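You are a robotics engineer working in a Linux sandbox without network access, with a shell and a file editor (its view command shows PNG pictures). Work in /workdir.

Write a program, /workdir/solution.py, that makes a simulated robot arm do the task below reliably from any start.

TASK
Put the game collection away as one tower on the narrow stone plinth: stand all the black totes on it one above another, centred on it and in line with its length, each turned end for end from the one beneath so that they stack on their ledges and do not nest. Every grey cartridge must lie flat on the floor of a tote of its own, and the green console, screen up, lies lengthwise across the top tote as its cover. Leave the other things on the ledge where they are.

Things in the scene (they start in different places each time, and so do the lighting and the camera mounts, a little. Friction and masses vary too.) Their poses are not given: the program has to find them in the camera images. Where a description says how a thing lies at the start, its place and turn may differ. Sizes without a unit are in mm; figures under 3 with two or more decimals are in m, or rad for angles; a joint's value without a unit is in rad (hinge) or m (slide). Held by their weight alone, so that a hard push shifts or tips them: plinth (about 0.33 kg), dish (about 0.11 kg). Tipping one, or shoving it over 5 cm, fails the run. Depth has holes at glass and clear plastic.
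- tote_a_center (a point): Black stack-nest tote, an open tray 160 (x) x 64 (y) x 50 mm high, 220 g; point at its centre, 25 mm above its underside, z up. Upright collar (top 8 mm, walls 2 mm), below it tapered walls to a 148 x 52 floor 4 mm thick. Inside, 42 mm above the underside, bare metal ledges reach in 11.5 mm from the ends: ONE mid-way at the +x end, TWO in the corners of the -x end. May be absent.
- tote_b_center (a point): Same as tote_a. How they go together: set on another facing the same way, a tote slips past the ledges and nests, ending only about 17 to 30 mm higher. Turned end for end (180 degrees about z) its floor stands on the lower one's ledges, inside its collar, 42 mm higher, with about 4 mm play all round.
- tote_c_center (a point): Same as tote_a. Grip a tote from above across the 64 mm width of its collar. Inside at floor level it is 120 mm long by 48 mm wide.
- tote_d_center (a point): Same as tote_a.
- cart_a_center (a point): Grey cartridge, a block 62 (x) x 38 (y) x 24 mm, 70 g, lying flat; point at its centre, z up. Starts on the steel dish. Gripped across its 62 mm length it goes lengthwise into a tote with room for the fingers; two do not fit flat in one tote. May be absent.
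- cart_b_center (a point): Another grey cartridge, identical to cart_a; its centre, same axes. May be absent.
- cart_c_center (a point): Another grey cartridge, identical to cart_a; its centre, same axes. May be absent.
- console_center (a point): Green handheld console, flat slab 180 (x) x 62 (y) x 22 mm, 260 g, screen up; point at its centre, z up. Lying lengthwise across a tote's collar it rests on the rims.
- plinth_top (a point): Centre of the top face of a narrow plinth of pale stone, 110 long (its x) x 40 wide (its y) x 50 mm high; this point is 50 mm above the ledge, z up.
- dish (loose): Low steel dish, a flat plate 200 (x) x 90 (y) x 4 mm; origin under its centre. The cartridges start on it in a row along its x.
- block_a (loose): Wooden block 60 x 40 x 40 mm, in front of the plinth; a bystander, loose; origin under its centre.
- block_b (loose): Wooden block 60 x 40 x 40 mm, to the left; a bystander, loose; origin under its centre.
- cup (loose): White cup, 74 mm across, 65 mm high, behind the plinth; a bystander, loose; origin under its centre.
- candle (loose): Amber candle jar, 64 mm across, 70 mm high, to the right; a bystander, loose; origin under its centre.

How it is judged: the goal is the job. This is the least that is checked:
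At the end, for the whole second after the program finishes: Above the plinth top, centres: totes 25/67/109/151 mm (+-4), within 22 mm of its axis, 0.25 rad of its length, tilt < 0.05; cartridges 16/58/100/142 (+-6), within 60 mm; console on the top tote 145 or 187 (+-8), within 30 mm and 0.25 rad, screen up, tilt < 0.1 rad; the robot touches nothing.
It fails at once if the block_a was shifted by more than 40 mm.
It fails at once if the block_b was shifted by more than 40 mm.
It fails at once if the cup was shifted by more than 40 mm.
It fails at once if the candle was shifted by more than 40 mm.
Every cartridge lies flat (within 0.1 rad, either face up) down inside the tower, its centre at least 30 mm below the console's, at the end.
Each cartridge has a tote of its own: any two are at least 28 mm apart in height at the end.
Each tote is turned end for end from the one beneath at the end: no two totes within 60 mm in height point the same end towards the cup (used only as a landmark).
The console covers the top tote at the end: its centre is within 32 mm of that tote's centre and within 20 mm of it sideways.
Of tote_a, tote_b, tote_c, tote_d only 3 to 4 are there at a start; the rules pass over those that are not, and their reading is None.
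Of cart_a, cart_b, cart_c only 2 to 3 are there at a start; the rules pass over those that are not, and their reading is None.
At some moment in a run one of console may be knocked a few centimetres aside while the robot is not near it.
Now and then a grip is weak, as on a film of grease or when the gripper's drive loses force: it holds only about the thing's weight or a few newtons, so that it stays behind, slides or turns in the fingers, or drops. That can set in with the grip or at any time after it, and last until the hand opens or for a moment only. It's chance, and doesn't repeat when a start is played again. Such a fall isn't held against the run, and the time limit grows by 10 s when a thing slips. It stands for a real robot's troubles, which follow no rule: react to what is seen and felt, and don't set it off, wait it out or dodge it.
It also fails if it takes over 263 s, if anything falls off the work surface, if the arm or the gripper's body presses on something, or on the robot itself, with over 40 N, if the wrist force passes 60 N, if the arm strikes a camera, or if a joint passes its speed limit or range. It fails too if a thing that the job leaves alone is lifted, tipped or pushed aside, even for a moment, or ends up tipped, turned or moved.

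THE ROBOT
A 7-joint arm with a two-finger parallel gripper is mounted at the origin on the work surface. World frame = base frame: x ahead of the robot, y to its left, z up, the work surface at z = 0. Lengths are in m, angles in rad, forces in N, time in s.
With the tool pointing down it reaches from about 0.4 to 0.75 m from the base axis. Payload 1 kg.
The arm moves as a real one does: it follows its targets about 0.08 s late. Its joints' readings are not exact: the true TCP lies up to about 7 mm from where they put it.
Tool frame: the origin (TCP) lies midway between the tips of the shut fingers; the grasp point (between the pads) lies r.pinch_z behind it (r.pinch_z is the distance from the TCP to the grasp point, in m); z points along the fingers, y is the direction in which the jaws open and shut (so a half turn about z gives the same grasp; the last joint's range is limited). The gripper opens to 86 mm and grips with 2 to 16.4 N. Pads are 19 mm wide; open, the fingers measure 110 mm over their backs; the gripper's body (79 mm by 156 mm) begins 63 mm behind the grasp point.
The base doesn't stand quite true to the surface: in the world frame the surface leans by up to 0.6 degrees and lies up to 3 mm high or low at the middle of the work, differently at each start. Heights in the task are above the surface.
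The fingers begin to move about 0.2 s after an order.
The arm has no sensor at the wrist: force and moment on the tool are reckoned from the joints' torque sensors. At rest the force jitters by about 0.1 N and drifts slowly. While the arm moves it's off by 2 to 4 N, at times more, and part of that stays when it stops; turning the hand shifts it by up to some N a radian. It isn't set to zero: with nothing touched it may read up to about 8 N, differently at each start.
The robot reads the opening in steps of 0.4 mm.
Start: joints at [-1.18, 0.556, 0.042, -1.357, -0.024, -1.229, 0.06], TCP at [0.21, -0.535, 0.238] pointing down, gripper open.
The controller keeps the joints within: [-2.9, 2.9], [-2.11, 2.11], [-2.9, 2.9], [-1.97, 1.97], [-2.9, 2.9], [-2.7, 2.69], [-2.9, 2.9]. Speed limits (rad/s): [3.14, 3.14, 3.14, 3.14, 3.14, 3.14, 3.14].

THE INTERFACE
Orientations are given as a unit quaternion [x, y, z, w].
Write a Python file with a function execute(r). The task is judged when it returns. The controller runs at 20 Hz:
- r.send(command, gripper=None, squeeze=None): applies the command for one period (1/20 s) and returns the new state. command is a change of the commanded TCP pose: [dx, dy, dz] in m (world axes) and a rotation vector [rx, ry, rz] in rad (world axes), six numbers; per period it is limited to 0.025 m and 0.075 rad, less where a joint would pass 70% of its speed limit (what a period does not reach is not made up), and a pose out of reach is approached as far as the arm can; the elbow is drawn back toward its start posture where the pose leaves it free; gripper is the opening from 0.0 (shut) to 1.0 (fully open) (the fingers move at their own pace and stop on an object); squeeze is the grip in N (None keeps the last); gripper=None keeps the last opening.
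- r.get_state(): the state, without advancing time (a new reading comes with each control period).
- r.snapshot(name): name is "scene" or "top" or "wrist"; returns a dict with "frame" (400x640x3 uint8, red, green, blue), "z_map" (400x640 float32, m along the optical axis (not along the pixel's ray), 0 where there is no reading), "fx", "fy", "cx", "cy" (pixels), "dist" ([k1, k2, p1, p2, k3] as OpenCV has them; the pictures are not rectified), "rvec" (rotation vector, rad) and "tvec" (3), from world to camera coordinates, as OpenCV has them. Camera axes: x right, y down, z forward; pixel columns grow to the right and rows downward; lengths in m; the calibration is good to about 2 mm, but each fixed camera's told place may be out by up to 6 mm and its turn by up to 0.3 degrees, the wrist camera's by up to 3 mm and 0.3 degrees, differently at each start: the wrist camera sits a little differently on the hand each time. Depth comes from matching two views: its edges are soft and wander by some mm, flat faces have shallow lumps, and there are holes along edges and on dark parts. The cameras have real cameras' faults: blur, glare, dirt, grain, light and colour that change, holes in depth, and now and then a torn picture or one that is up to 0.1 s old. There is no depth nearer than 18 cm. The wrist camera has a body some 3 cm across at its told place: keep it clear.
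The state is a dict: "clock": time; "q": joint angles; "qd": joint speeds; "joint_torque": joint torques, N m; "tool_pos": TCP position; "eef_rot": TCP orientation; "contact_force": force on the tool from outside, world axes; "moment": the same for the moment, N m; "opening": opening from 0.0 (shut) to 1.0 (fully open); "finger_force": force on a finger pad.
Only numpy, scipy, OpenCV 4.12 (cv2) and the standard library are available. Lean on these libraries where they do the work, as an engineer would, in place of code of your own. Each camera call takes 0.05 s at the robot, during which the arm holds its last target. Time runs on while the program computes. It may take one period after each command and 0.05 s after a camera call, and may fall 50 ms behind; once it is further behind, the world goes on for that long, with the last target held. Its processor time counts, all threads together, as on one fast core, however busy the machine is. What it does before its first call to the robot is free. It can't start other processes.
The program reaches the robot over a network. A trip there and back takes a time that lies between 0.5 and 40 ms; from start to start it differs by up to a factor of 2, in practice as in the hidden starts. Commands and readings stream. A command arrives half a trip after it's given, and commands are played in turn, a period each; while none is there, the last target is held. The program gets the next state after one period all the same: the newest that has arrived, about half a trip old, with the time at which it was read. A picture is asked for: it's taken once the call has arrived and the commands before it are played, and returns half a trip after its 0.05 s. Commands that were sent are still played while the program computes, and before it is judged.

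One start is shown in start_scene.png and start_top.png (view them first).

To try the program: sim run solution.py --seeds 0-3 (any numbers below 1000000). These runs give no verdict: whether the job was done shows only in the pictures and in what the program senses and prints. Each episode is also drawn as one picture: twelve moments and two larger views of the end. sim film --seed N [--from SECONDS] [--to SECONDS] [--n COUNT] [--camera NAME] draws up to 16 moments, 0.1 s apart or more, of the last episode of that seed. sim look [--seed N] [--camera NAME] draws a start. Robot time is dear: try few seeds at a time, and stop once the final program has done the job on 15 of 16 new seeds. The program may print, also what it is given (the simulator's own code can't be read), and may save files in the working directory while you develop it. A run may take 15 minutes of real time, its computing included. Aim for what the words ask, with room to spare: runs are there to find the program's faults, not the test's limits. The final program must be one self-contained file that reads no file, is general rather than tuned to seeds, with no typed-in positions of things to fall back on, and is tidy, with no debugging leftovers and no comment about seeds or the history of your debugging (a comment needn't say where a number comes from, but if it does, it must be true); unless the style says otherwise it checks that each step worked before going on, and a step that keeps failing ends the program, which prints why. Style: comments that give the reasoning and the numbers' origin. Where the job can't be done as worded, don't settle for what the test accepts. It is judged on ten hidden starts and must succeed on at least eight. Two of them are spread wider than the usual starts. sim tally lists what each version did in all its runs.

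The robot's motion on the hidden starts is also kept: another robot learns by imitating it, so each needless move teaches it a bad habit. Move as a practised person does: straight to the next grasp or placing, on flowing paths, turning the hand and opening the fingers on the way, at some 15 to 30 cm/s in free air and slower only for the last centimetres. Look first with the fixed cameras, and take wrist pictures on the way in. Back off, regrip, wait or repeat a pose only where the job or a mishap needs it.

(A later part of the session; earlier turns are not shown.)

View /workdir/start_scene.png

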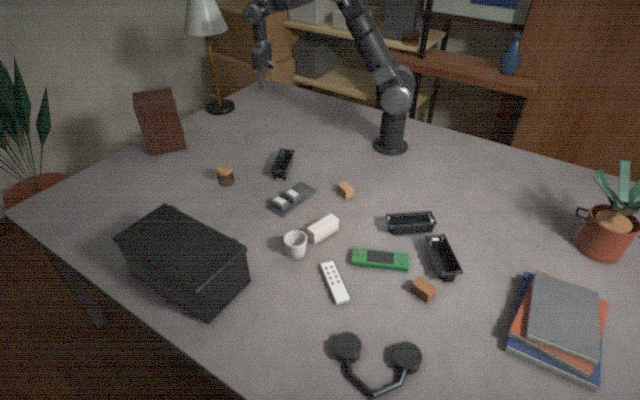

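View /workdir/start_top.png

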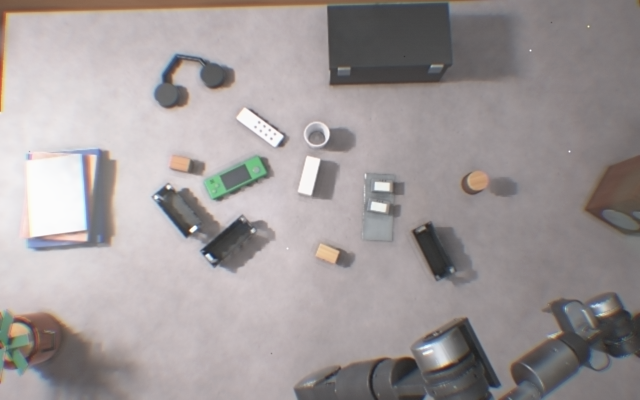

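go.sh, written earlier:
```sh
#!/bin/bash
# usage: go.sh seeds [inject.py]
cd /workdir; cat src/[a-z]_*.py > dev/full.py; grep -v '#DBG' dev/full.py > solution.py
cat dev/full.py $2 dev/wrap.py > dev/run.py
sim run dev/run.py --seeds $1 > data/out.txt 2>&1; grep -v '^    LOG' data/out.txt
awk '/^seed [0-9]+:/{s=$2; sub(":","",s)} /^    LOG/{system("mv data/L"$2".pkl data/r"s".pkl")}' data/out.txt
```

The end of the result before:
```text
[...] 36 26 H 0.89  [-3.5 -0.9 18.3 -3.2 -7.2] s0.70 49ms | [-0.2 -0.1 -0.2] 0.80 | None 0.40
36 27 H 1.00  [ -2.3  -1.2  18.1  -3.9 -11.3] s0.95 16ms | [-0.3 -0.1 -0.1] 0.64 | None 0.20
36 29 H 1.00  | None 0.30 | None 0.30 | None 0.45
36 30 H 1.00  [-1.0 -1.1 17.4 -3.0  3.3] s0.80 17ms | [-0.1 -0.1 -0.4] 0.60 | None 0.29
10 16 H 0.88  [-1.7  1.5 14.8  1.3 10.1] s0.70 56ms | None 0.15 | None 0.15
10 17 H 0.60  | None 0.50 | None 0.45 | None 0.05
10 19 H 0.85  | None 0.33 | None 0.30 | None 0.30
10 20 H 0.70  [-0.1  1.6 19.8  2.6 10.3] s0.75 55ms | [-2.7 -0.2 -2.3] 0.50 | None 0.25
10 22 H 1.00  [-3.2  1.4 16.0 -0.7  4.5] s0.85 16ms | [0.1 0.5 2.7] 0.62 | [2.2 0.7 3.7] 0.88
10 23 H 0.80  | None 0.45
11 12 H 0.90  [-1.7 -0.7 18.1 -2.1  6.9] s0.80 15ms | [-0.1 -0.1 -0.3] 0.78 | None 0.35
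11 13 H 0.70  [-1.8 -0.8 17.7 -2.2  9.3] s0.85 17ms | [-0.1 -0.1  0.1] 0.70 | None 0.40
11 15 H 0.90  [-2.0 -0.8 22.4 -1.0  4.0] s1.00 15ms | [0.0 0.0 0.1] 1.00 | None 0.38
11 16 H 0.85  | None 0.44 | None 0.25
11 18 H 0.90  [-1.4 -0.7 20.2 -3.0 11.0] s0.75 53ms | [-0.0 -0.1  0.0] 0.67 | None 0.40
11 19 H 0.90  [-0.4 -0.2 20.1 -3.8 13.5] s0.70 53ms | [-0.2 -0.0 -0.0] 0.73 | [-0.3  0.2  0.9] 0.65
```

```bash
cd /workdir; cat > dev/t4.py <<'E'
import sys; sys.path.insert(0,'dev'); from load import load
exec(open('dev/full.py').read())
for seed in (37,34,35,36,8,9):
    L=load(seed); out=[]
    for i,k,cam,p,(a,b),sup in L['fits']:
        if k!='o' or a>.17 or sup<.95 or abs(cam[0,3])>.1: continue
        v=View([L['shots'][i][2]]); v.camera=cam; xs=np.arange(.058,.0725,.0001)
        g=lambda y: np.mean([v.look_up(v.shine(),apply(matrix(p),np.c_[xs,0*xs+y+d,0*xs-.008])) for d in(-.002,0,.002)],0)
        m,c=g(0),(g(.024)+g(-.024))/2; rev=m[-1]<c[-1]; pr=c if rev else m
        d=np.gradient(cv2.GaussianBlur(pr[None],(0,0),3)[0]); out.append(f"{'c' if rev else 'm'}{xs[d.argmax()]*1e3:.1f}")
    print(seed,out)
E
python3 dev/t4.py
```

```text
37 ['c66.3', 'm66.1', 'm66.2', 'c66.3', 'c66.2', 'c66.2']
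34 ['c66.5', 'm66.4', 'm66.4', 'c61.3', 'c66.4']
35 ['c63.2', 'c63.3', 'm66.3', 'm66.3', 'm66.4']
36 ['m66.8', 'm66.2', 'c66.8', 'm66.4', 'c63.2', 'c66.4']
8 ['c63.4', 'm66.4', 'm66.4', 'c66.5', 'c66.4', 'm66.5', 'm66.4']
9 ['c63.1', 'c63.0', 'm66.6']
```

```bash
cd /workdir; sed -i "s/LEDGE_EDGE = 0.0685 .*/LEDGE_EDGE = 0.0665     # from the centre: 80 mm less the 2 mm wall and the ledge's 11.5 mm/" src/a_base.py; cat src/[a-z]_*.py > dev/full.py; sed -i 's/(q if held else compose(inverse(p),q))\[:5\]\*1e3} "/(q-p if held else compose(inverse(p),q))[:5]*1e3} {REV} "/' dev/ev.py; python3 dev/ev.py 37 34 35 36 8 9 10 11 | grep -v ' C '; python3 dev/zoom.py 35:29 9:14 8:14 37:33
```

View /workdir/data/v.png

```text
37 21 H 1.00  [-0.2 -0.1  0.2  2.3 -5.2] True s0.90 15ms | [ 0.0 -0.1 -0.1] 0.78 | None 0.20
37 22 H 0.14  | None 0.25 | None 0.30 | None 0.33
37 23 H 0.14  | None 0.11 | None 0.11 | None 0.33
37 26 H 1.00  [-0.1 -0.1  0.6  1.4  4.2] False s0.90 14ms | [-0.1 -0.1  1.1] 0.65 | None 0.25
37 27 H 1.00  [-0.3 -0.2  0.8  3.5  7.0] False s0.65 49ms | None 0.44 | None 0.40
37 29 H 1.00  [-0.1 -0.1  0.4  2.2  2.2] True s0.90 14ms | [-0.0 -0.1  0.1] 0.75 | None 0.30
37 33 H 0.70  [-1.7  0.0  2.8 -0.0 45.1] False s1.00 47ms | [0.1 0.2 1.1] 0.88 | None 0.45
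37 34 H 0.91  [ -4.3   0.5   1.0 -10.4  12.4] False s0.60 49ms | [ 2.3 -0.4  0.2] 0.67 | [-0.1  0.3  0.2] 0.55
37 36 H 1.00  [-0.2 -0.1  0.4  1.2 -3.1] True s1.00 15ms | [0.0 0.1 0.1] 0.50 | None 0.25
37 37 H 1.00  [ -0.3  -0.0   0.2   1.4 -11.7] True s0.80 14ms | [-0.0 -0.0  0.4] 0.57 | None 0.00
34 14 H 0.88  [-0.2  0.0  1.5 -0.4 13.0] True s0.88 15ms | [0.0 0.1 0.6] 0.62 | [ 2.0 -1.1  5.5] 0.57
34 15 H 0.88  [-0.1 -0.8 -3.1  3.7  3.9] True s0.78 49ms | [0.1 0.6 3.4] 0.95 | None 0.43
34 16 H 1.00  [-0.1 -0.4 -3.0 -1.7  5.7] True s0.64 53ms | [0.2 0.5 4.1] 1.00 | None 0.40
34 18 H 1.00  [-0.2  0.1  0.5 -0.9  2.8] False s1.00 16ms | [-0.0 -0.1 -0.1] 0.88 | [ 2.6 -0.4  5.5] 0.57
34 19 H 0.95  [-0.0 -0.0  0.0  0.6 -1.2] False s1.00 16ms | [-0.0  0.0  0.2] 1.00 | [-0.3  0.1  0.4] 0.86
34 21 H 1.00  [-2.0  0.1 -0.6 -0.1 -0.1] True s0.95 16ms | [ 0.0 -0.1  0.2] 0.75 | None 0.30
34 22 H 1.00  [-0.1 -0.0  0.3  1.1  3.3] True s1.00 19ms | [ 0.0 -0.0 -0.1] 0.95 | [ 2.7 -1.4  5.9] 0.54
35 29 H 1.00  [-0.1 -0.0  0.3  0.3  0.9] True s1.00 17ms | [0.0 0.0 0.0] 1.00 | None 0.33
35 30 H 1.00  [-0.0 -0.0 -0.0  0.1 -2.4] True s1.00 17ms | [0.0 0.0 0.1] 1.00 | [-3.6 -0.0  0.2] 0.50
35 32 H 1.00  [-0.2 -0.1  0.6  0.9  2.2] False s1.00 16ms | [-0.0  0.0  0.2] 0.90 | None 0.00
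35 33 H 1.00  [-0.2 -0.1  0.5 -0.0  3.4] False s0.93 17ms | [-0.0  0.0 -0.1] 0.90 | None 0.40
35 35 H 0.86  [-0.0  0.1  0.2 -1.9  1.2] True s0.86 20ms | [-0.1  0.6  1.9] 0.50 | None 0.22
35 36 H 0.93  [-0.0  0.0 -0.1 -1.2 -2.0] True s0.93 16ms | [ 0.0  0.0 -0.2] 0.91 | [-0.3 -0.1  0.7] 0.55
35 38 H 1.00  [-0.1 -0.0  0.3 -0.1 -1.2] False s0.95 14ms | [-0.0 -0.1  0.1] 0.75 | None 0.29
35 39 H 0.85  [-0.1  0.0  0.5 -0.7  2.4] False s1.00 16ms | [ 0.1 -0.1 -0.4] 0.92 | [-0.3  0.3  2.5] 0.50
36 20 H 0.78  [-0.0  0.0 -0.1 -0.7 -7.4] False s0.89 15ms | [-0.2 -0.2  0.7] 0.89 | None 0.20
36 21 H 1.00  [ -0.6  -0.0   0.4   2.1 -27.7] False s0.80 15ms | None 0.35 | None 0.30
36 23 H 0.88  [-0.0 -0.1 -0.0  3.3 -5.9] True s0.88 14ms | [ 0.0  0.1 -0.4] 0.88 | None 0.14
36 24 H 1.00  [ 0.1 -0.0 -0.5 -0.2 -5.2] True s1.00 16ms | [-0.0 -0.0 -0.1] 1.00 | [-0.1 -0.1 -0.1] 0.82
36 26 H 0.89  [-0.1  0.0  0.1 -0.9  2.1] False s1.00 15ms | [-0.1 -0.2  0.5] 1.00 | None 0.15
36 27 H 1.00  [-0.0 -0.0  0.2  0.4  4.3] False s1.00 14ms | [-0.2 -0.2  0.1] 0.85 | None 0.31
36 29 H 1.00  [-0.0 -0.1  0.2  2.9  0.9] True s0.89 13ms | [-0.0  0.0 -0.1] 0.95 | [ 2.7 -0.7  6.7] 0.57
36 30 H 1.00  [-0.0 -0.0  0.1  0.8  0.6] True s1.00 13ms | [-0.0 -0.1 -0.0] 0.86 | None 0.43
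8 14 H 0.88  [ 0.0 -0.1  0.2  2.2  1.1] True s1.00 14ms | [ 0.1 -0.2 -0.2] 1.00 | [ 0.1 -0.3 -0.4] 0.88
8 15 H 1.00  [ 0.0 -0.1  0.1  4.5  1.3] True s1.00 14ms | [-0.0  0.0 -0.1] 0.70 | None 0.22
8 17 H 1.00  [-0.1 -0.1  0.3  2.0 -6.9] False s0.88 13ms | [-0.0 -0.0  0.2] 0.71 | None 0.43
8 18 H 1.00  [-0.1  0.0  0.0  0.4 -7.2] False s0.93 13ms | [-0.1 -0.0 -0.2] 0.93 | None 0.40
8 20 H 1.00  [ 0.0 -0.1 -0.2 -0.0 -1.7] True s1.00 14ms | [ 0.0 -0.0 -0.0] 0.75 | [-0.2 -1.4  3.6] 0.50
8 21 H 1.00  [-0.1 -0.1  0.3  2.0 -5.8] True s1.00 14ms | [-0.0 -0.1 -0.0] 0.79 | [ 4.6 -1.2 10.1] 0.60
8 23 H 1.00  [-0.0  0.1 -0.3 -1.1 -7.6] False s1.00 14ms | [-0.1 -0.0  0.4] 0.88 | [ 1.5 -0.3  5.6] 0.57
8 24 H 1.00  [-0.1  0.0 -0.1 -0.4 -7.7] False s1.00 15ms | [-0.2 -0.0  0.4] 0.95 | None 0.15
9 14 H 1.00  [-0.0  0.0 -0.1 -0.7 -3.2] True s1.00 14ms | [ 0.0 -0.0  0.0] 1.00 | None 0.43
9 15 H 1.00  [ 0.0  0.1 -0.1 -2.1 -5.2] True s1.00 14ms | [-0.0  0.1 -0.1] 1.00 | [-0.1 -0.1  0.1] 0.90
9 17 H 0.90  [-0.0  0.1  0.1 -2.1  1.1] False s1.00 14ms | [-0.1 -0.2  0.4] 0.90 | [-0.2  0.1  0.4] 0.67
9 18 H 0.86  [ 0.1  0.1 -0.0 -2.9 -0.6] False s0.86 15ms | [-0.0  0.0  0.1] 0.79 | [-0.3 -0.1  0.1] 0.65
9 20 H 0.78  [-0.0 -1.9  0.4 -0.4 -3.7] True s0.89 12ms | [ 0.0  1.9 -0.3] 0.78 | None 0.29
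9 21 H 0.79  [ 0.0 -0.0  0.0 -0.5 -3.9] True s0.86 13ms | [-0.0  0.1 -0.1] 0.79 | [-0.0  0.0 -0.3] 0.64
9 23 H 1.00  [ 0.0  0.0 -0.0 -0.7 -1.1] False s1.00 13ms | [ 0.0 -0.0  0.2] 1.00 | [-0.1 -0.1 -0.1] 1.00
9 24 H 0.93  [ 0.1 -0.0 -0.1  0.4 -0.0] False s1.00 14ms | [-0.1 -0.0  0.2] 0.91 | [-0.2 -0.2 -0.0] 0.93
10 16 H 0.88  [-0.2  0.4  3.0  3.4 -5.1] True s0.62 45ms | [-0.1 -0.3  0.1] 0.62 | None 0.25
10 17 H 0.60  [ -0.1   0.1   0.8   4.6 -14.9] True s0.80 13ms | [ 0.0 -0.1 -0.1] 0.50 | [-0.2 -2.1  1.3] 0.50
10 19 H 0.85  [-0.5  0.4  4.2  2.7 -2.6] False s1.00 13ms | [0.0 0.2 0.5] 0.50 | None 0.33
10 20 H 0.70  [-0.0  0.0  0.2  2.8 -7.5] False s0.90 16ms | [-0.1 -0.1  0.3] 0.80 | None 0.30
10 22 H 1.00  [-0.1  0.1  0.6  1.3 -1.8] True s0.88 14ms | [ 0.0 -0.0  0.2] 0.75 | None 0.20
10 23 H 0.80  [-0.2 -0.0  1.1  3.6 -5.0] True s0.85 13ms | [ 0.0  0.1 -0.3] 0.70 | None 0.22
11 12 H 0.90  [ 0.0 -0.0  0.2 -0.9  0.7] False s0.95 14ms | [-0.0 -0.1  0.4] 0.89 | None 0.43
11 13 H 0.70  [-0.1 -0.0  0.1  1.6 -2.5] False s1.00 15ms | [-0.1 -0.0  0.0] 0.85 | None 0.00
11 15 H 0.90  [ 0.0 -0.2  0.2  2.6  0.8] True s1.00 14ms | [ 0.0  0.1 -0.2] 1.00 | [-0.0  0.4  1.1] 0.50
11 16 H 0.85  [-0.4 -0.1  0.5  4.7  2.3] True s0.60 48ms | [ 1.5 -0.8  4.1] 0.50 | None 0.20
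11 18 H 0.90  [ 0.0  0.1 -0.0  0.6 -1.3] False s1.00 13ms | [-0.0  0.0  0.0] 0.86 | None 0.43
11 19 H 0.90  [-0.0  0.0 -0.1  0.0 -4.3] False s1.00 13ms | [-0.1 -0.1  0.4] 0.90 | None 0.44
[ 0.0012 -0.0001  0.022  -0.0049  0.0087  0.0001] None 1.0
[ 0.0007 -0.0008  0.0203  0.0004  0.0163  0.0001] [-0.0209  0.0134 -0.0257] 1.0
[-0.0004  0.0014  0.0179 -0.0011 -0.0041 -0.    ] None 0.875
[ 0.0015  0.0005  0.0184  0.0046 -0.0187 -0.0001] [ 0.0055 -0.0251 -0.0254] 0.75
```

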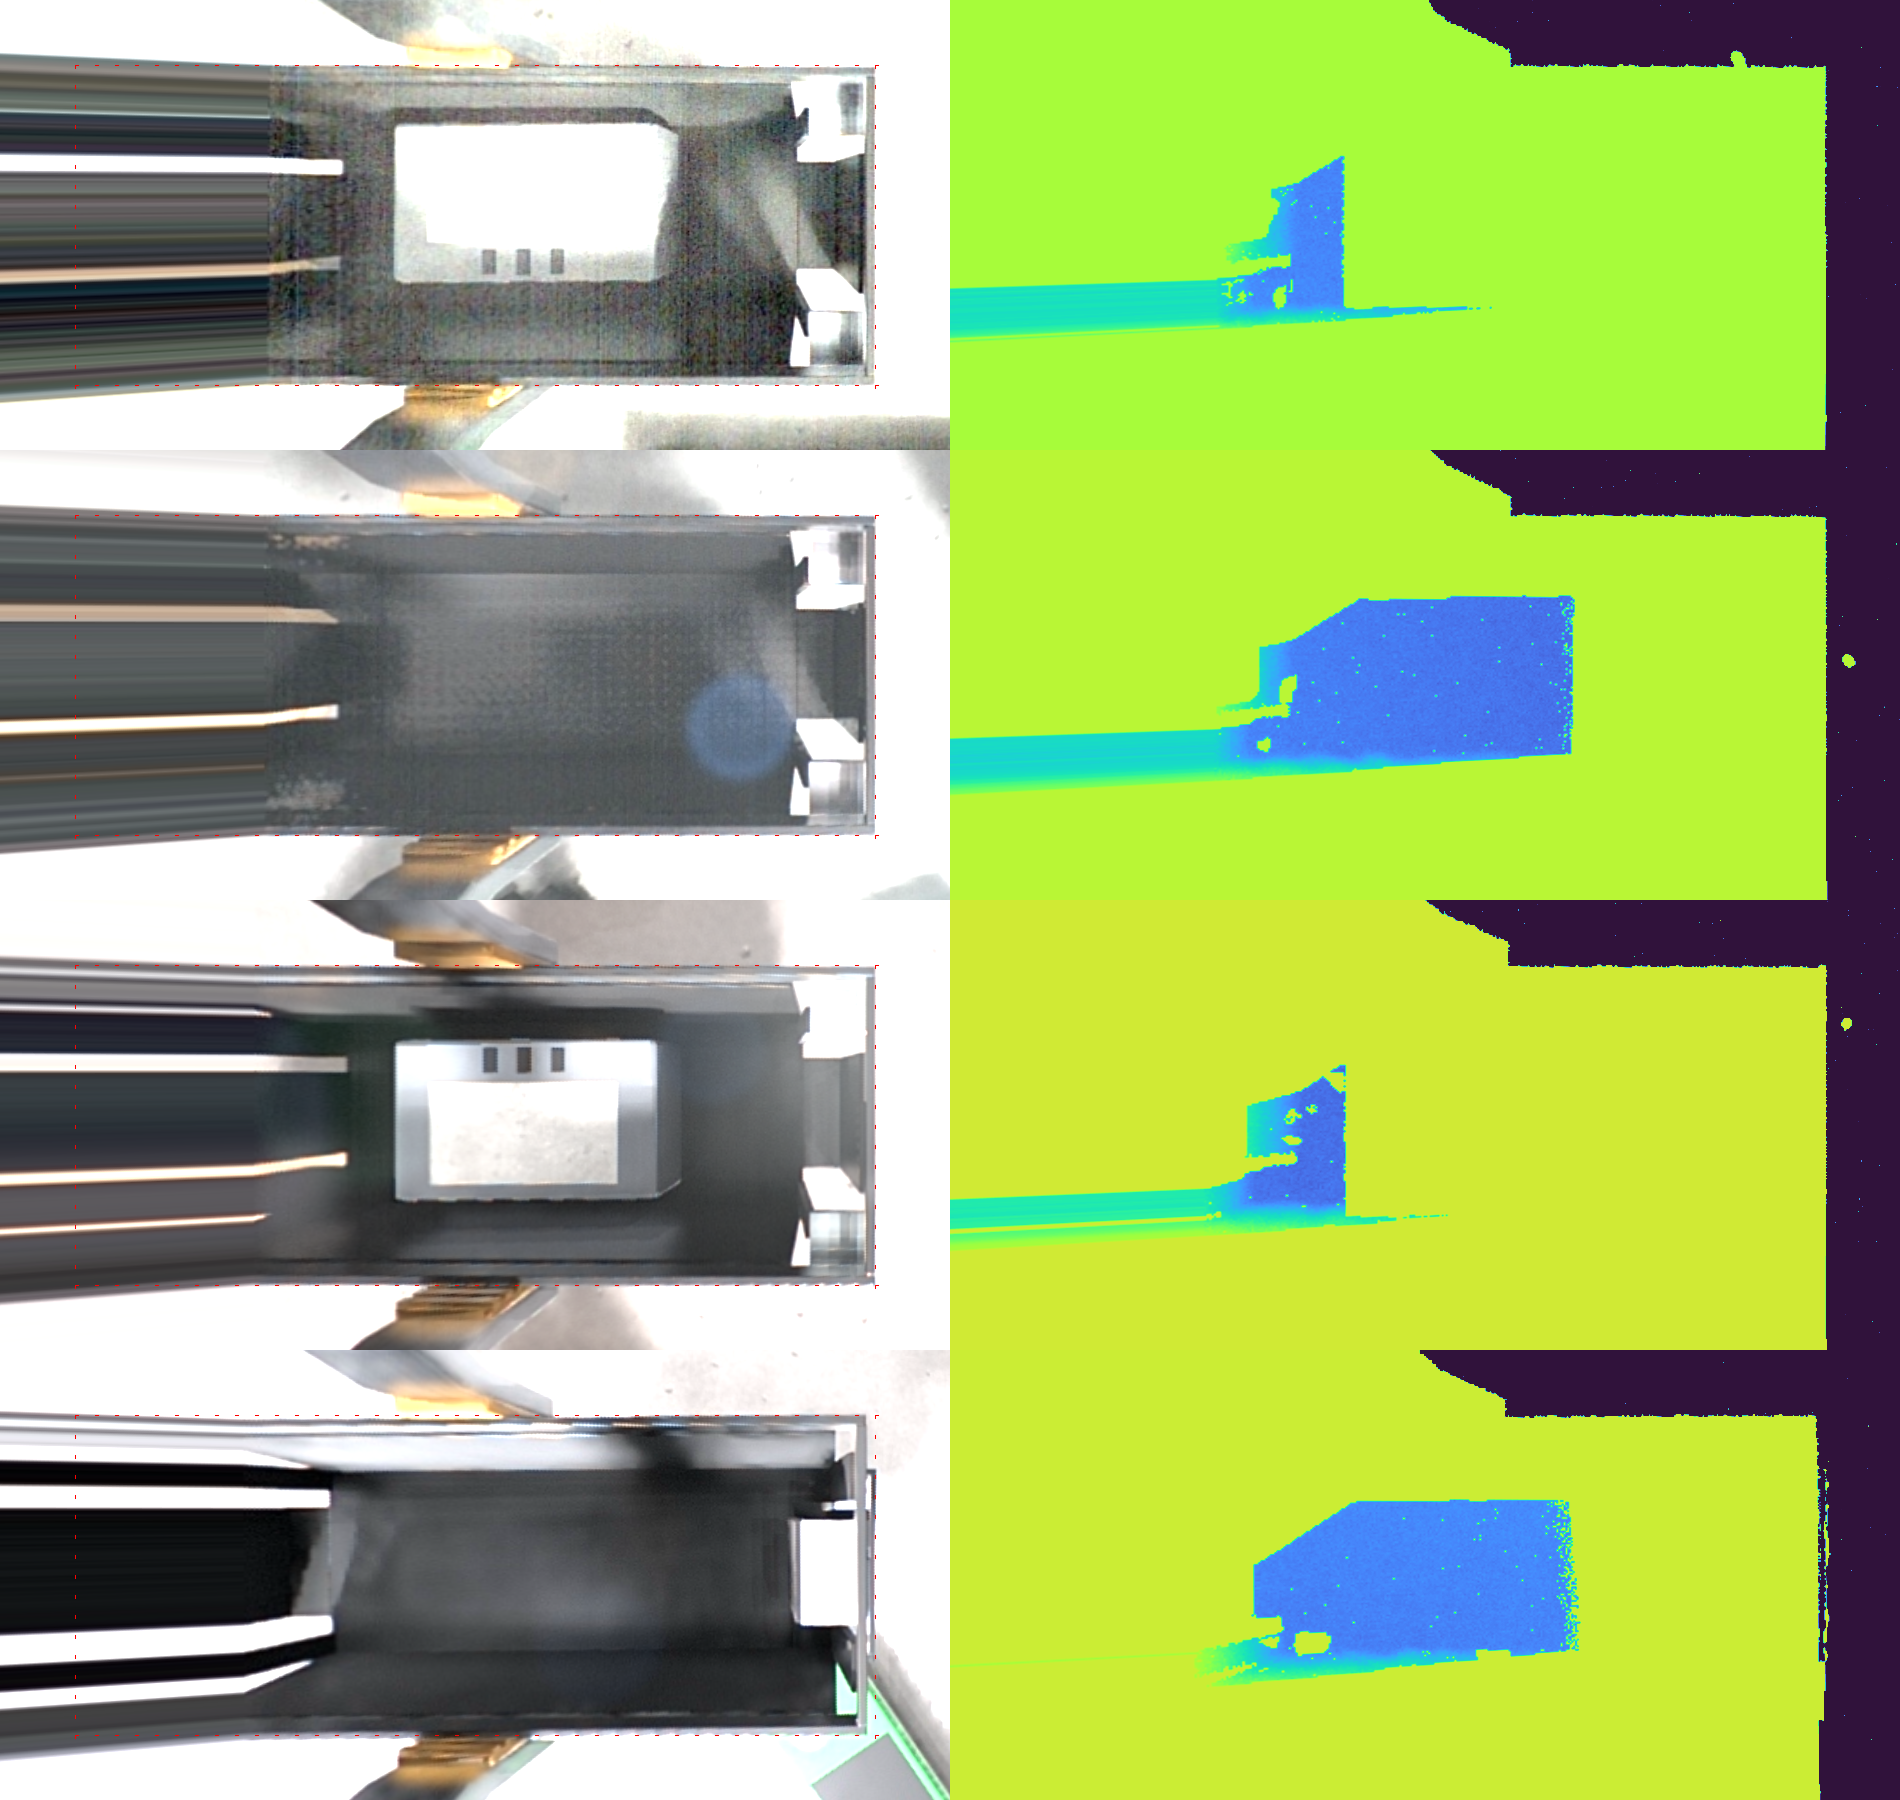

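```bash
cd /workdir; python3 - <<'E'
import sys; sys.path.insert(0,'dev'); from ed import *
between('b_view.py','    def add_depth','    def gradient','''    def blank(self, background):
        """Paint over what depth shows to be background. This edge shows in any light."""
        background = cv2.morphologyEx(background.astype(np.uint8), cv2.MORPH_CLOSE, np.ones((5, 5)))
        self.image = np.where(background > 0, self.image[::4, ::4].max() + 0.1, self.image)

''')
sub('b_view.py','''            # A fifth side, counted twice: unlike the rim it cannot be taken for that of a tote beneath.
            ys = np.resize(self.ledge, 2 * per_side)''','''            # A fifth side: unlike the rim it cannot be taken for that of a tote beneath.
            ys = np.resize(self.ledge, per_side)''')
sub('f_read.py','outline.add_depth(ok & below_rim, 0.25)','outline.blank(ok & below_rim)','outline.add_depth(view.depth > 0, 0.15)','outline.blank(view.depth > 0)')
E
cat src/[a-z]_*.py > dev/full.py; python3 dev/ev.py 37 34 35 36 8 9 10 11 | awk '!($1==37 && $2>44)'
```

```text
37 21 H 1.00  [-0.1 -0.1 -0.0  1.4 -5.3] True s1.00 14ms | [ 0.0  0.0 -0.0] 0.89 | None 0.24
37 22 H 0.14  | None 0.25 | None 0.11 | None 0.30
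37 23 H 0.14  | None 0.25 | None 0.11 | None 0.33
37 26 H 1.00  [-0.1 -0.0  0.4  1.1  3.0] False s1.00 13ms | [-0.1  0.0  0.4] 0.75 | None 0.30
37 27 H 1.00  [-0.3 -0.0  0.2  1.2  5.6] False s0.80 14ms | None 0.50 | None 0.35
37 29 H 1.00  [-0.1 -0.0  0.2  0.6  1.2] True s1.00 13ms | [ 0.0 -0.1 -0.4] 0.88 | None 0.15
37 33 H 0.70  [-1.9  0.3  1.2 -3.4 16.7] False s0.88 14ms | [0.4 0.2 2.9] 0.85 | None 0.40
37 34 H 0.91  [-0.1  0.1  0.3 -1.3  8.2] False s0.91 13ms | [-0.1 -0.0  0.0] 0.85 | [-4.2  0.7  0.9] 0.55
37 36 H 1.00  [-0.2  0.1  0.0  1.0 -3.4] True s1.00 13ms | [-0.0 -0.0 -0.3] 0.62 | None 0.30
37 37 H 1.00  [ -0.2  -0.0  -0.2   1.6 -10.5] True s0.86 14ms | [ 0.2 -0.1  0.4] 0.86 | None 0.44
37 40 C 0.78  [ 0.0  0.1 -0.3 -2.4 -6.7] False s0.95 13ms | [-0.1  0.1  0.8] 0.67 | None 0.14
34 14 H 0.88  [-0.1  0.1  1.1 -1.1 12.3] True s0.88 13ms | [0.0 0.1 0.4] 0.88 | None 0.43
34 15 H 0.88  [-0.0 -0.1 -0.6  1.7  1.1] True s0.89 12ms | [0.0 0.2 0.5] 0.95 | [-0.3 -0.1 -2.8] 0.67
34 16 H 1.00  [  1.0   0.2   2.2  -3.4 138.0] True s0.80 42ms | [-0.7 -0.1 -1.6] 0.90 | None 0.44
34 18 H 1.00  [-0.1  0.1  0.4 -1.3  2.2] False s1.00 12ms | [-0.0  0.0 -0.4] 0.88 | [ 0.9 -0.6  1.3] 0.50
34 19 H 0.95  [-0.1 -0.0 -0.8  0.5 -2.9] False s0.80 14ms | [-0.0  0.1  0.4] 1.00 | [-0.2  0.2  0.9] 1.00
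34 21 H 1.00  [-1.9  0.1 -0.5  0.2  0.3] True s1.00 12ms | [-0.0  0.1 -0.2] 0.75 | [-0.1  0.2  1.3] 0.75
34 22 H 1.00  [-0.0  0.0  0.2  0.7  3.1] True s1.00 12ms | [-0.0  0.0 -0.2] 1.00 | [ 2.7 -1.3  5.9] 0.54
34 25 C 0.89  [-0.1  0.0  0.3 -0.3 -1.3] False s0.95 12ms | [-0.1 -0.0  1.0] 0.67 | [ 1.2 -0.9 -6.0] 0.60
35 29 H 1.00  [-0.1  0.0  0.1 -0.1 -0.0] True s0.86 13ms | [ 0.0  0.1 -0.5] 1.00 | None 0.29
35 30 H 1.00  [ 0.0  0.0 -0.1  0.5 -1.4] True s1.00 13ms | [-0.0 -0.0 -0.1] 0.86 | [-0.1 -0.1  0.1] 0.57
35 32 H 1.00  [-0.1 -0.0  0.4  0.6  1.9] False s0.86 13ms | [ 0.0  0.1 -0.2] 1.00 | None 0.00
35 33 H 1.00  [-0.1 -0.1  0.3 -0.1  2.2] False s0.86 13ms | [-0.0  0.0 -0.0] 0.86 | [ 0.5 -1.9  3.5] 0.57
35 35 H 0.86  [-0.0  0.1 -0.0 -1.3  1.1] True s0.86 15ms | [-0.1  0.6  1.5] 0.50 | None 0.25
35 36 H 0.93  [-0.0  0.1 -0.2 -0.8 -1.7] True s0.93 13ms | [ 0.0  0.0 -0.4] 0.91 | None 0.33
35 38 H 1.00  [-0.1 -0.0  0.1  0.5 -1.7] False s0.90 13ms | [ 0.0  0.0 -0.1] 1.00 | [ 0.4 -0.6 -3.2] 1.00
35 39 H 0.85  [-0.1 -0.0  0.3  0.3  1.6] False s0.91 13ms | [ 0.0 -0.0 -0.3] 0.92 | None 0.30
35 42 C 0.90  [-0.0  0.1 -0.4 -1.4 -5.0] False s0.95 13ms | [ 0.1  0.1 -0.1] 0.78 | None 0.00
36 20 H 0.78  [-0.0  0.0 -0.2 -0.3 -6.8] False s0.89 13ms | [-0.1 -0.1  0.4] 0.89 | None 0.00
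36 21 H 1.00  [ -0.5   0.0   0.2   2.5 -27.6] False s0.80 13ms | [0.1 0.0 0.0] 0.86 | None 0.20
36 23 H 0.88  [-0.1 -0.0 -0.3  1.6 -7.0] True s0.86 15ms | [ 0.0  0.2 -0.7] 0.86 | None 0.43
36 24 H 1.00  [ 0.1 -0.0 -0.4  0.2 -4.7] True s1.00 15ms | [-0.0 -0.0 -0.2] 0.91 | [-0.1 -0.1 -0.2] 0.82
36 26 H 0.89  [-0.1  0.0 -0.1  1.1  2.1] False s0.89 14ms | [-0.1 -0.1  0.3] 0.89 | [ 0.1 -1.9  3.5] 0.71
36 27 H 1.00  [-0.0  0.0  0.1  1.2  4.6] False s0.93 16ms | [-0.1 -0.0 -0.1] 1.00 | [ 0.7 -0.8  2.0] 0.57
36 29 H 1.00  [-0.0 -0.0  0.1  1.6  0.4] True s0.86 14ms | [ 0.0  0.2 -0.5] 1.00 | [-0.1 -1.9  0.9] 0.57
36 30 H 1.00  [-0.0 -0.0 -0.1  1.4  1.8] True s1.00 15ms | [-0.0 -0.0 -0.2] 0.93 | [-0.2  0.3  1.3] 0.50
36 35 C 0.95  | None 0.33
8 14 H 0.88  [ 0.0 -0.0 -0.1  2.4  1.9] True s1.00 13ms | [ 0.0 -0.0 -0.3] 1.00 | [ 0.1 -0.7 -3.1] 0.88
8 15 H 1.00  [-0.0 -0.0 -0.1  3.4  1.8] True s1.00 14ms | [ 0.0  0.0 -0.3] 0.80 | [-0.1 -0.0  0.2] 0.86
8 17 H 1.00  [-0.1 -0.1  0.0  2.8 -7.6] False s0.88 13ms | [-0.0 -0.0 -0.3] 0.75 | [-0.5 -1.3  5.3] 1.00
8 18 H 1.00  [-0.1 -0.0 -0.3  1.5 -7.6] False s1.00 12ms | [-0.0  0.0 -0.3] 0.93 | [-0.3  0.2  1.4] 0.60
8 20 H 1.00  [ 0.0 -0.0 -0.2 -0.1 -1.8] True s1.00 13ms | [0.2 0.0 0.4] 1.00 | [-0.3 -1.4  3.0] 0.50
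8 21 H 1.00  [-0.1 -0.0  0.2  1.4 -6.1] True s1.00 14ms | [ 0.0  0.0 -0.4] 1.00 | [ 0.3 -0.6 -3.7] 0.87
8 23 H 1.00  [-0.0  0.2 -0.5 -1.5 -7.3] False s1.00 13ms | [-0.1 -0.0  0.1] 1.00 | None 0.43
8 24 H 1.00  [-0.1  0.0 -0.2 -0.6 -7.5] False s0.90 14ms | [-0.2 -0.0  0.3] 1.00 | [ 0.5 -1.2  1.9] 0.60
8 27 C 0.90  [ 0.3 -0.4  3.9  0.6 -6.8] False s0.95 13ms | [-0.2  0.1 -2.1] 0.67 | [ 1.7 -1.0 -6.9] 0.50
9 14 H 1.00  [-0.0  0.1 -0.2 -0.8 -3.4] True s1.00 13ms | [ 0.0  0.0 -0.0] 1.00 | [-0.1 -0.1  0.2] 0.86
9 15 H 1.00  [ 0.0  0.1 -0.2 -1.8 -4.5] True s1.00 14ms | [ 0.0  0.1 -0.3] 1.00 | [-0.0 -0.1 -0.4] 0.91
9 17 H 0.90  [-0.0  0.1  0.0 -1.9  1.3] False s1.00 14ms | [-0.2  0.0  0.1] 0.89 | [-0.3 -0.1 -0.2] 0.89
9 18 H 0.86  [ 0.1  0.1 -0.1 -2.4 -0.3] False s0.79 45ms | [-0.0  0.1 -0.1] 0.86 | [-0.2 -0.1 -0.1] 0.71
9 20 H 0.78  [-0.0  0.1  0.1 -1.2 -1.8] True s1.00 13ms | [ 0.0  0.1 -0.5] 0.75 | [ 0.0 -0.0 -0.5] 0.78
9 21 H 0.79  [ 0.0  0.0 -0.1  0.0 -3.9] True s0.86 14ms | [-0.0  0.1 -0.4] 0.86 | [-0.0  0.1 -0.3] 0.71
9 23 H 1.00  [ 0.0  0.1 -0.2  0.3  0.6] False s1.00 13ms | [ 0.0 -0.0 -0.0] 1.00 | [-0.0 -0.1 -0.2] 1.00
9 24 H 0.93  [ 0.1 -0.0 -0.2  1.5  0.8] False s1.00 14ms | [-0.1  0.0  0.1] 1.00 | [-0.1 -0.1 -0.2] 0.93
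9 27 C 0.95  [ 0.4 -0.1  3.9 -3.4 -5.5] True s0.90 13ms | [-0.2  0.2 -0.9] 0.80 | None 0.10
10 16 H 0.88  [-0.2  0.4  2.5  3.1 -3.3] True s0.75 44ms | [-0.1 -0.1  0.3] 0.62 | [ 0.2 -0.4 -3.5] 1.00
10 17 H 0.60  [ -0.2   0.1   0.5   4.1 -14.5] True s0.80 14ms | [ 0.0 -0.1 -0.3] 0.60 | [-0.2 -1.9  0.8] 0.86
10 19 H 0.85  [-0.4  0.7  4.0  1.0 -2.3] False s1.00 14ms | [-0.0  0.1 -0.1] 0.71 | None 0.29
10 20 H 0.70  [-0.0  0.1  0.2  2.8 -7.0] False s0.90 14ms | [-0.0 -0.0  0.1] 0.80 | None 0.00
10 22 H 1.00  [-0.1  0.0  0.4  2.3 -2.6] True s1.00 13ms | [-0.0  0.1 -0.2] 0.88 | None 0.29
10 23 H 0.80  [-0.2  0.0  0.8  3.8 -5.4] True s0.90 13ms | [ 0.1  0.1 -0.8] 0.70 | None 0.22
10 26 C 0.90  [ 0.3 -0.6  4.7  2.5 -5.4] False s0.90 40ms | None 0.15 | None 0.00
11 12 H 0.90  [ 0.0 -0.0  0.1 -1.1  0.7] False s0.86 13ms | [ 0.9 -0.1  2.9] 0.50 | None 0.43
11 13 H 0.70  [-0.0  0.0  0.1  1.1 -2.4] False s1.00 13ms | [-0.0  0.0 -0.3] 0.79 | None 0.27
11 15 H 0.90  [ 0.0 -0.1  0.1  2.0  0.1] True s1.00 14ms | [ 0.0  0.1 -0.4] 1.00 | [-0.1  0.3  0.7] 0.62
11 16 H 0.85  [-0.3 -0.1  0.6  3.9  3.2] True s0.80 43ms | [ 0.0  0.0 -0.1] 0.80 | None 0.25
11 18 H 0.90  [-0.0  0.1  0.1  0.9 -0.2] False s1.00 13ms | [-0.0  0.1 -0.3] 0.88 | [ 0.3 -0.5 -3.6] 0.89
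11 19 H 0.90  [-0.0  0.0 -0.2  0.8 -4.0] False s1.00 13ms | [-0.1  0.0  0.5] 0.90 | [ 1.5 -0.5  5.0] 0.56
11 22 C 0.80  [ 0.6 -0.4  4.6 -1.3 -5.1] True s0.90 39ms | [-0.1  0.1  0.9] 0.50 | None 0.27
```

```bash
cd /workdir; python3 - <<'E'
import sys; sys.path.insert(0,'dev'); from ed import *
sub('b_view.py','Fit = namedtuple("Fit", "pose support")','Fit = namedtuple("Fit", "pose support sides")','return Fit(p, 0.0)','return Fit(p, 0.0, {})',
'''        shares = [on_edge[sides == k].mean() for k in range(4) if (sides == k).sum() >= 5]
        return Fit(p, float(sorted(shares)[-3:][0]) if len(shares) > 1 else 0.0)''','''        shares = {name: on_edge[sides == k].mean() for k, name in enumerate(("+x", "+y", "-x", "-y"))
                  if (sides == k).sum() >= 5}
        return Fit(p, sorted(shares.values())[-3:][0] if len(shares) > 1 else 0.0, shares)''',
'''        The support is the share of points that lie on an edge, on the third best side
        in view: three sides fix the pose.''','''        Returns the pose, the share of each side's points that lie on an edge, and as
        `support` that of the third best side in view: three sides fix the pose.''')
sub('f_read.py','''        fit = slipped if slipped.support > fit.support + 0.12 else fit
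    return fit.pose if fit.support >= least else None''','''        fit = slipped if slipped.support > max(fit.support + 0.12, 0.6) else fit
    # Depth traces the far end and the right side; the left lies in its stereo shadow and
    # may be washed out in colour. Those two sides still fix x and y.
    traced = min(fit.sides.get("+x", 0), fit.sides.get("-y", 0)) > 0.8
    return fit.pose if fit.support >= least or traced else None''')
E
dev/go.sh 40-45 | grep -v -e contents | cut -c1-160
```

```text
seed 40: ran (49.33 s, 0.78 s of it while the program computed)
  peaks (forces smoothed over 0.04 s; joint_speed as a share of its limit): {'wrist_N': 10.09, 'joint_speed': 0.46}
  printed:
    [  0.0] found 3 totes and 2 cartridges
    [  9.8]    down felt=True short=0.3 err=[ 0.6 -0.6]
    [ 17.8]    down felt=True short=0.4 err=[-1.3 -1.4]
    [ 23.8]    held [-0.0002  0.      0.0172  0.      0.0253 -0.    ] -> [ 0.0008  0.0022  0.0178 -0.003   0.0235  0.    ]
    [ 24.9]    down felt=True short=-0.4 err=[0.4 0.3]
    [ 25.2]    tower off [-0.7  0.5 -0.2 -3.1  0.2  7.6]
    [ 30.6]    held [ 0.0006  0.      0.0165  0.      0.0224 -0.    ] -> [0.0014 0.0022 0.0165 0.0005 0.0248 0.    ]
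    [ 31.8]    down felt=True short=-0.5 err=[0.1 0.1]
    [ 32.2]    tower off [-0.7 -0.1 -0.4 -1.9 -0.3  7.6]
    [ 37.9]    held [ 0.0002  0.      0.0182 -0.      0.0025  0.    ] -> [ 0.0005  0.0023  0.0186 -0.0007  0.0072 -0.0001]
    [ 39.1]    down felt=True short=0.2 err=[0.3 0. ]
    [ 39.5]    tower off [-0.9 -0.6  0.5  0.1  1.6  7.2]
    [ 39.5]    console moved [0.004 0.07 ]
    [ 45.5]    held [ 0.0002  0.      0.0142 -0.      0.0211 -0.    ] -> [ 0.0001  0.0022  0.0134 -0.0025  0.0193  0.0001]
    [ 46.5]    down felt=True short=0.3 err=[-0.2 -0.2]
    [ 47.8]    console off [-1.8  0.7  0.4  1.6  0.2 -8.2]
    [ 47.8] the tower is complete
seed 41: ran (67.21 s, 0.92 s of it while the program computed)
  peaks (forces smoothed over 0.04 s; joint_speed as a share of its limit): {'wrist_N': 11.67, 'joint_speed': 0.48}
  printed:
    [  0.0] found 4 totes and 2 cartridges
    [ 10.3]    down felt=True short=-0.7 err=[0.8 0.5]
    [ 16.3] mishap: the wrist camera does not find the tote
    [ 18.4]    down felt=True short=-0.7 err=[0.3 0.1]
    [ 20.2]    located tote [0.444      0.42       0.04829598 0.39269908 0.         0.        ]
    [ 27.0]    down felt=True short=-0.1 err=[-0.1  1.1]
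    [ 32.3]    held [-0.0001  0.      0.0173 -0.     -0.0078  0.    ] -> [-0.0008  0.0001  0.0198 -0.0031 -0.0087  0.    ]
    [ 33.4]    down felt=True short=-0.1 err=[-0.  -0.1]
    [ 33.8]    tower off [-0.9 -1.2 -0.3 -3.2 -3.4 12.6]
    [ 40.7]    held [-0.001   0.      0.0178 -0.      0.0031  0.    ] -> [-0.0008  0.      0.0191  0.0029  0.0065  0.0001]
    [ 41.8]    down felt=True short=1.3 err=[ 0.2 -0.3]
    [ 42.1]    tower off [-0.  -0.7  0.7 -3.  -1.2 12.3]
    [ 48.0]    held [ 0.0005  0.      0.0179  0.      0.0166 -0.    ] -> [ 0.002   0.0002  0.0198  0.0053  0.0167 -0.    ]
    [ 49.2]    down felt=True short=-0.2 err=[ 0.2 -0. ]
    [ 49.5]    tower off [-0.2 -0.8 -0.4  0.2 -1.3 12.5]
    [ 55.4]    held [0.0003 0.     0.0174 0.     0.0189 0.    ] -> [ 0.002   0.0001  0.0178 -0.0023  0.0205  0.0002]
    [ 56.6]    down felt=True short=-0.7 err=[ 0.5 -0.3]
    [ 57.0]    tower off [-0.6 -0.9 -0.5  0.4 -2.6 12. ]
    [ 57.0]    console moved [-0.003  0.001]
    [ 63.3]    held [ 0.0008  0.      0.0158 -0.      0.0133  0.    ] -> [ 0.0023  0.0001  0.0155 -0.0044  0.0131  0.0002]
    [ 64.3]    down felt=True short=-0.3 err=[0.3 0.1]
    [ 65.6]    console off [-2.   0.2  0.6  4.7 -2.1 -1. ]
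    [ 65.6] the tower is complete
seed 42: ran (67.0 s, 0.85 s of it while the program computed)
  peaks (forces smoothed over 0.04 s; joint_speed as a share of its limit): {'wrist_N': 13.32, 'joint_speed': 0.57}
  printed:
    [  0.0] found 4 totes and 3 cartridges
    [ 10.7]    down felt=True short=0.9 err=[-0.  -0.1]
    [ 17.8]    down felt=True short=0.6 err=[-0.6 -0.8]
    [ 27.0]    down felt=True short=1.0 err=[-0.2  0. ]
    [ 32.9]    held [-0.0001  0.      0.0176 -0.     -0.0026  0.    ] -> [-0.0002  0.0016  0.0185  0.0013 -0.0019 -0.0001]
    [ 33.8]    down felt=True short=0.2 err=[-0.3 -0.8]
    [ 34.2]    tower off [-0.3 -0.1 -0.2 -3.3 -0.4 -9.1]
    [ 39.5]    held [ 0.0001  0.      0.0178 -0.     -0.0094  0.    ] -> [ 0.0002  0.0016  0.0184 -0.0006 -0.009   0.    ]
    [ 40.7]    down felt=True short=-0.1 err=[-0.2  0.1]
    [ 41.1]    tower off [-0.2  0.3 -0.3 -0.7 -0.8 -7.7]
    [ 48.7]    held [-0.0017  0.      0.0189  0.     -0.0092  0.    ] -> [-0.0022  0.0015  0.0192  0.0046 -0.009   0.0001]
    [ 49.8]    down felt=True short=0.3 err=[-0.2 -0. ]
    [ 50.2]    tower off [-0.1 -0.5 -0.1 -0.2 -3.4 -7.3]
    [ 55.9]    held [ 0.0002  0.      0.0189  0.      0.0061 -0.    ] -> [ 0.0001  0.0015  0.0205 -0.0016  0.0095 -0.0001]
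    [ 57.0]    down felt=True short=0.8 err=[ 0.4 -0.2]
    [ 57.4]    tower off [-0.2 -0.4  0.1  0.7 -0.9 -8.1]
    [ 57.4]    console moved [-0.071 -0.001]
    [ 63.1]    held [-0.0006  0.      0.0154 -0.      0.0073 -0.    ] -> [-0.0011  0.0015  0.0153  0.0015  0.0076  0.0001]
    [ 64.1]    down felt=True short=0.5 err=[ 0.5 -0.6]
    [ 65.4]    console off [-0.4  1.7  0.7 -5.   0.1  3.2]
    [ 65.4] the tower is complete
seed 43: ran (62.1 s, 0.97 s of it while the program computed)
  peaks (forces smoothed over 0.04 s; joint_speed as a share of its limit): {'wrist_N': 7.06, 'joint_speed': 0.58}
  printed:
    [  0.0] found 3 totes and 2 cartridges
    [ 10.1]    down felt=True short=3.3 err=[-0.2  0.1]
    [ 16.9] mishap: the wrist camera does not find the tote
    [ 18.7]    down felt=True short=2.7 err=[-0.1 -0.3]
    [ 20.6]    located tote [0.508      0.128      0.04821888 0.78539816 0.         0.        ]
    [ 27.2]    down felt=True short=-1.5 err=[-0.   0.1]
    [ 33.3]    held [-0.0001  0.      0.0172  0.     -0.0166  0.    ] -> [-0.0016  0.0002  0.0188 -0.002  -0.0151 -0.    ]
    [ 34.3]    down felt=True short=0.3 err=[0.5 0.1]
    [ 34.7]    tower off [-0.8 -0.2  1.  -0.9  0.1 -0.6]
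    [ 39.6]    held [-0.0005  0.      0.0162 -0.      0.0115 -0.    ] -> [-0.0001  0.0003  0.0164 -0.0003  0.0122 -0.    ]
    [ 40.9]    down felt=True short=-0.7 err=[-0.1 -0.1]
    [ 41.2]    tower off [-0.1 -0.1 -0.4 -3.3 -1.7 -0.1]
    [ 47.4]    held [ 0.0006  0.      0.0165 -0.      0.0075  0.    ] -> [ 0.0012  0.0003  0.0168 -0.0017  0.0117 -0.0002]
    [ 49.1]    down felt=True short=-0.5 err=[ 0.2 -0.2]
    [ 49.4]    tower off [-0.1 -0.2 -0.2 -0.2 -0.3 -0.8]
    [ 52.3] mishap: the wrist camera does not find the console
    [ 53.3]    located console [0.55783643 0.2995072  0.02442998 1.94512995 0.         0.        ]
    [ 58.1]    held [ 0.      0.      0.0149  0.     -0.0053 -0.    ] -> [ 0.0002  0.0001  0.0149 -0.0016 -0.0056  0.0001]
    [ 59.2]    down felt=True short=0.0 err=[-0.2  0.2]
    [ 60.5]    console off [-1.5  1.4 -0.1 -5.9 -1.6  4.8]
    [ 60.5] the tower is complete
seed 44: ran (71.17 s, 4.53 s of it while the program computed)
  peaks (forces smoothed over 0.04 s; joint_speed as a share of its limit): {'wrist_N': 11.13, 'joint_speed': 0.27}
  printed:
    [  0.0] found 3 totes and 3 cartridges
    [  9.2]    down felt=True short=-0.1 err=[-0.3  0.1]
    [ 17.4]    down felt=True short=0.2 err=[0.4 0.2]
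    [ 26.8]    down felt=True short=-0.4 err=[-1.  -0.9]
    [ 32.8]    held [ 0.0002  0.      0.0166 -0.      0.0191  0.    ] -> [ 0.0019  0.0023  0.0173 -0.0006  0.0195  0.    ]
    [ 33.9]    down felt=True short=-0.3 err=[ 0.2 -0.1]
    [ 34.2]    tower off [-0.4 -0.7 -0.4  0.8  0.4  0.9]
    [ 38.0] mishap: a finger met something beside the tote
    [ 41.1] mishap: the wrist camera does not find the tote
    [ 42.1]    located tote [0.472      0.42       0.04390303 2.74889357 0.         0.        ]
    [ 45.2] mishap: the wrist camera does not find the tote
    [ 46.1]    located tote [0.468      0.424      0.04322453 2.74889357 0.         0.        ]
    [ 52.1]    held [-0.0002  0.      0.0166  0.      0.0236  0.    ] -> [-0.0005  0.0018  0.0171 -0.0015  0.0257 -0.0001]
    [ 53.4]    down felt=True short=-1.9 err=[ 0.5 -0.2]
    [ 53.8]    tower off [-0.1 -0.4  0.1 -0.8  0.7  0.1]
    [ 59.5]    held [ 0.0014  0.      0.0191 -0.      0.0065 -0.    ] -> [ 0.0025  0.0021  0.0204 -0.0011  0.0028  0.0001]
    [ 60.8]    down felt=True short=-0.7 err=[ 0. -0.]
    [ 61.1]    tower off [-0.9  0.3 -0.3 -3.  -1.   1.7]
    [ 67.3]    held [-0.      0.      0.015  -0.      0.0196  0.    ] -> [ 0.0009  0.002   0.0148 -0.0131  0.0189  0.0001]
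    [ 68.3]    down felt=True short=0.8 err=[-0.3 -1.7]
    [ 69.5]    console off [-2.1  0.3  0.3 -7.7  2.3 -6.8]
    [ 69.5] the tower is complete
seed 45: ran (86.33 s, 1.21 s of it while the program computed)
  peaks (forces smoothed over 0.04 s; joint_speed as a share of its limit): {'wrist_N': 11.22, 'joint_speed': 0.49}
  printed:
    [  0.0] found 3 totes and 3 cartridges
    [  8.5] mishap: the wrist camera does not find the tote
    [ 10.8]    down felt=True short=1.7 err=[-0.  -0.3]
    [ 12.6]    located tote [ 0.42       -0.492       0.04796819  2.74889357  0.          0.        ]
    [ 17.6] mishap: the wrist camera does not find the tote
    [ 19.8]    down felt=True short=2.0 err=[-0.  -0.2]
    [ 21.7]    located tote [ 0.42       -0.492       0.04785465  2.74889357  0.          0.        ]
    [ 28.3]    down felt=True short=0.5 err=[ 0.4 -0.5]
    [ 36.3]    down felt=True short=1.3 err=[-0.6 -0.3]
    [ 44.1] mishap: the wrist camera does not find the tote
    [ 45.8]    down felt=True short=8.5 err=[0.  0.4]
    [ 47.6]    located tote [0.496      0.38       0.04555823 0.91629786 0.         0.        ]
    [ 54.0]    down felt=True short=0.1 err=[0.4 0.6]
    [ 60.2]    held [-0.0006  0.      0.0171 -0.      0.0165 -0.    ] -> [0.0004 0.0003 0.0174 0.0039 0.0192 0.    ]
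    [ 61.4]    down felt=True short=-1.0 err=[ 0.1 -0.1]
    [ 61.7]    tower off [-0.3  0.1 -0.6 -0.7  0.1 -5.7]
    [ 66.9]    held [-0.      0.      0.0179 -0.      0.011   0.    ] -> [ 0.0002  0.0004  0.018   0.002   0.0133 -0.0001]
    [ 68.3]    down felt=True short=-0.2 err=[ 0.1 -0.2]
    [ 68.7]    tower off [-0.4 -0.6 -0.5 -2.5 -3.  -5.6]
    [ 75.3]    held [ 0.0005  0.      0.0174  0.      0.0191 -0.    ] -> [ 0.001   0.0004  0.0166 -0.0016  0.0186  0.0002]
    [ 76.5]    down felt=True short=-0.5 err=[-0.2  0. ]
    [ 76.8]    tower off [-0.8  0.3 -0.3 -0.7 -3.1 -5.1]
    [ 76.8]    console moved [-0.019 -0.064]
    [ 82.5]    held [-0.0002  0.      0.0158  0.      0.0128 -0.    ] -> [ 0.0006  0.0003  0.016  -0.0037  0.0134  0.0001]
    [ 83.4]    down felt=True short=1.8 err=[0.1 0.4]
    [ 84.6]    console off [-0.5  1.3  1.3  3.8 -1.8  2.9]
    [ 84.6] the tower is complete
seed 40 drawn, picture: /workdir/pics/film_37_40.png
seed 41 drawn, picture: /workdir/pics/film_37_41.png
seed 42 drawn, picture: /workdir/pics/film_37_42.png
seed 43 drawn, picture: /workdir/pics/film_37_43.png
seed 44 drawn, picture: /workdir/pics/film_37_44.png
seed 45 drawn, picture: /workdir/pics/film_37_45.png
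6 run
```

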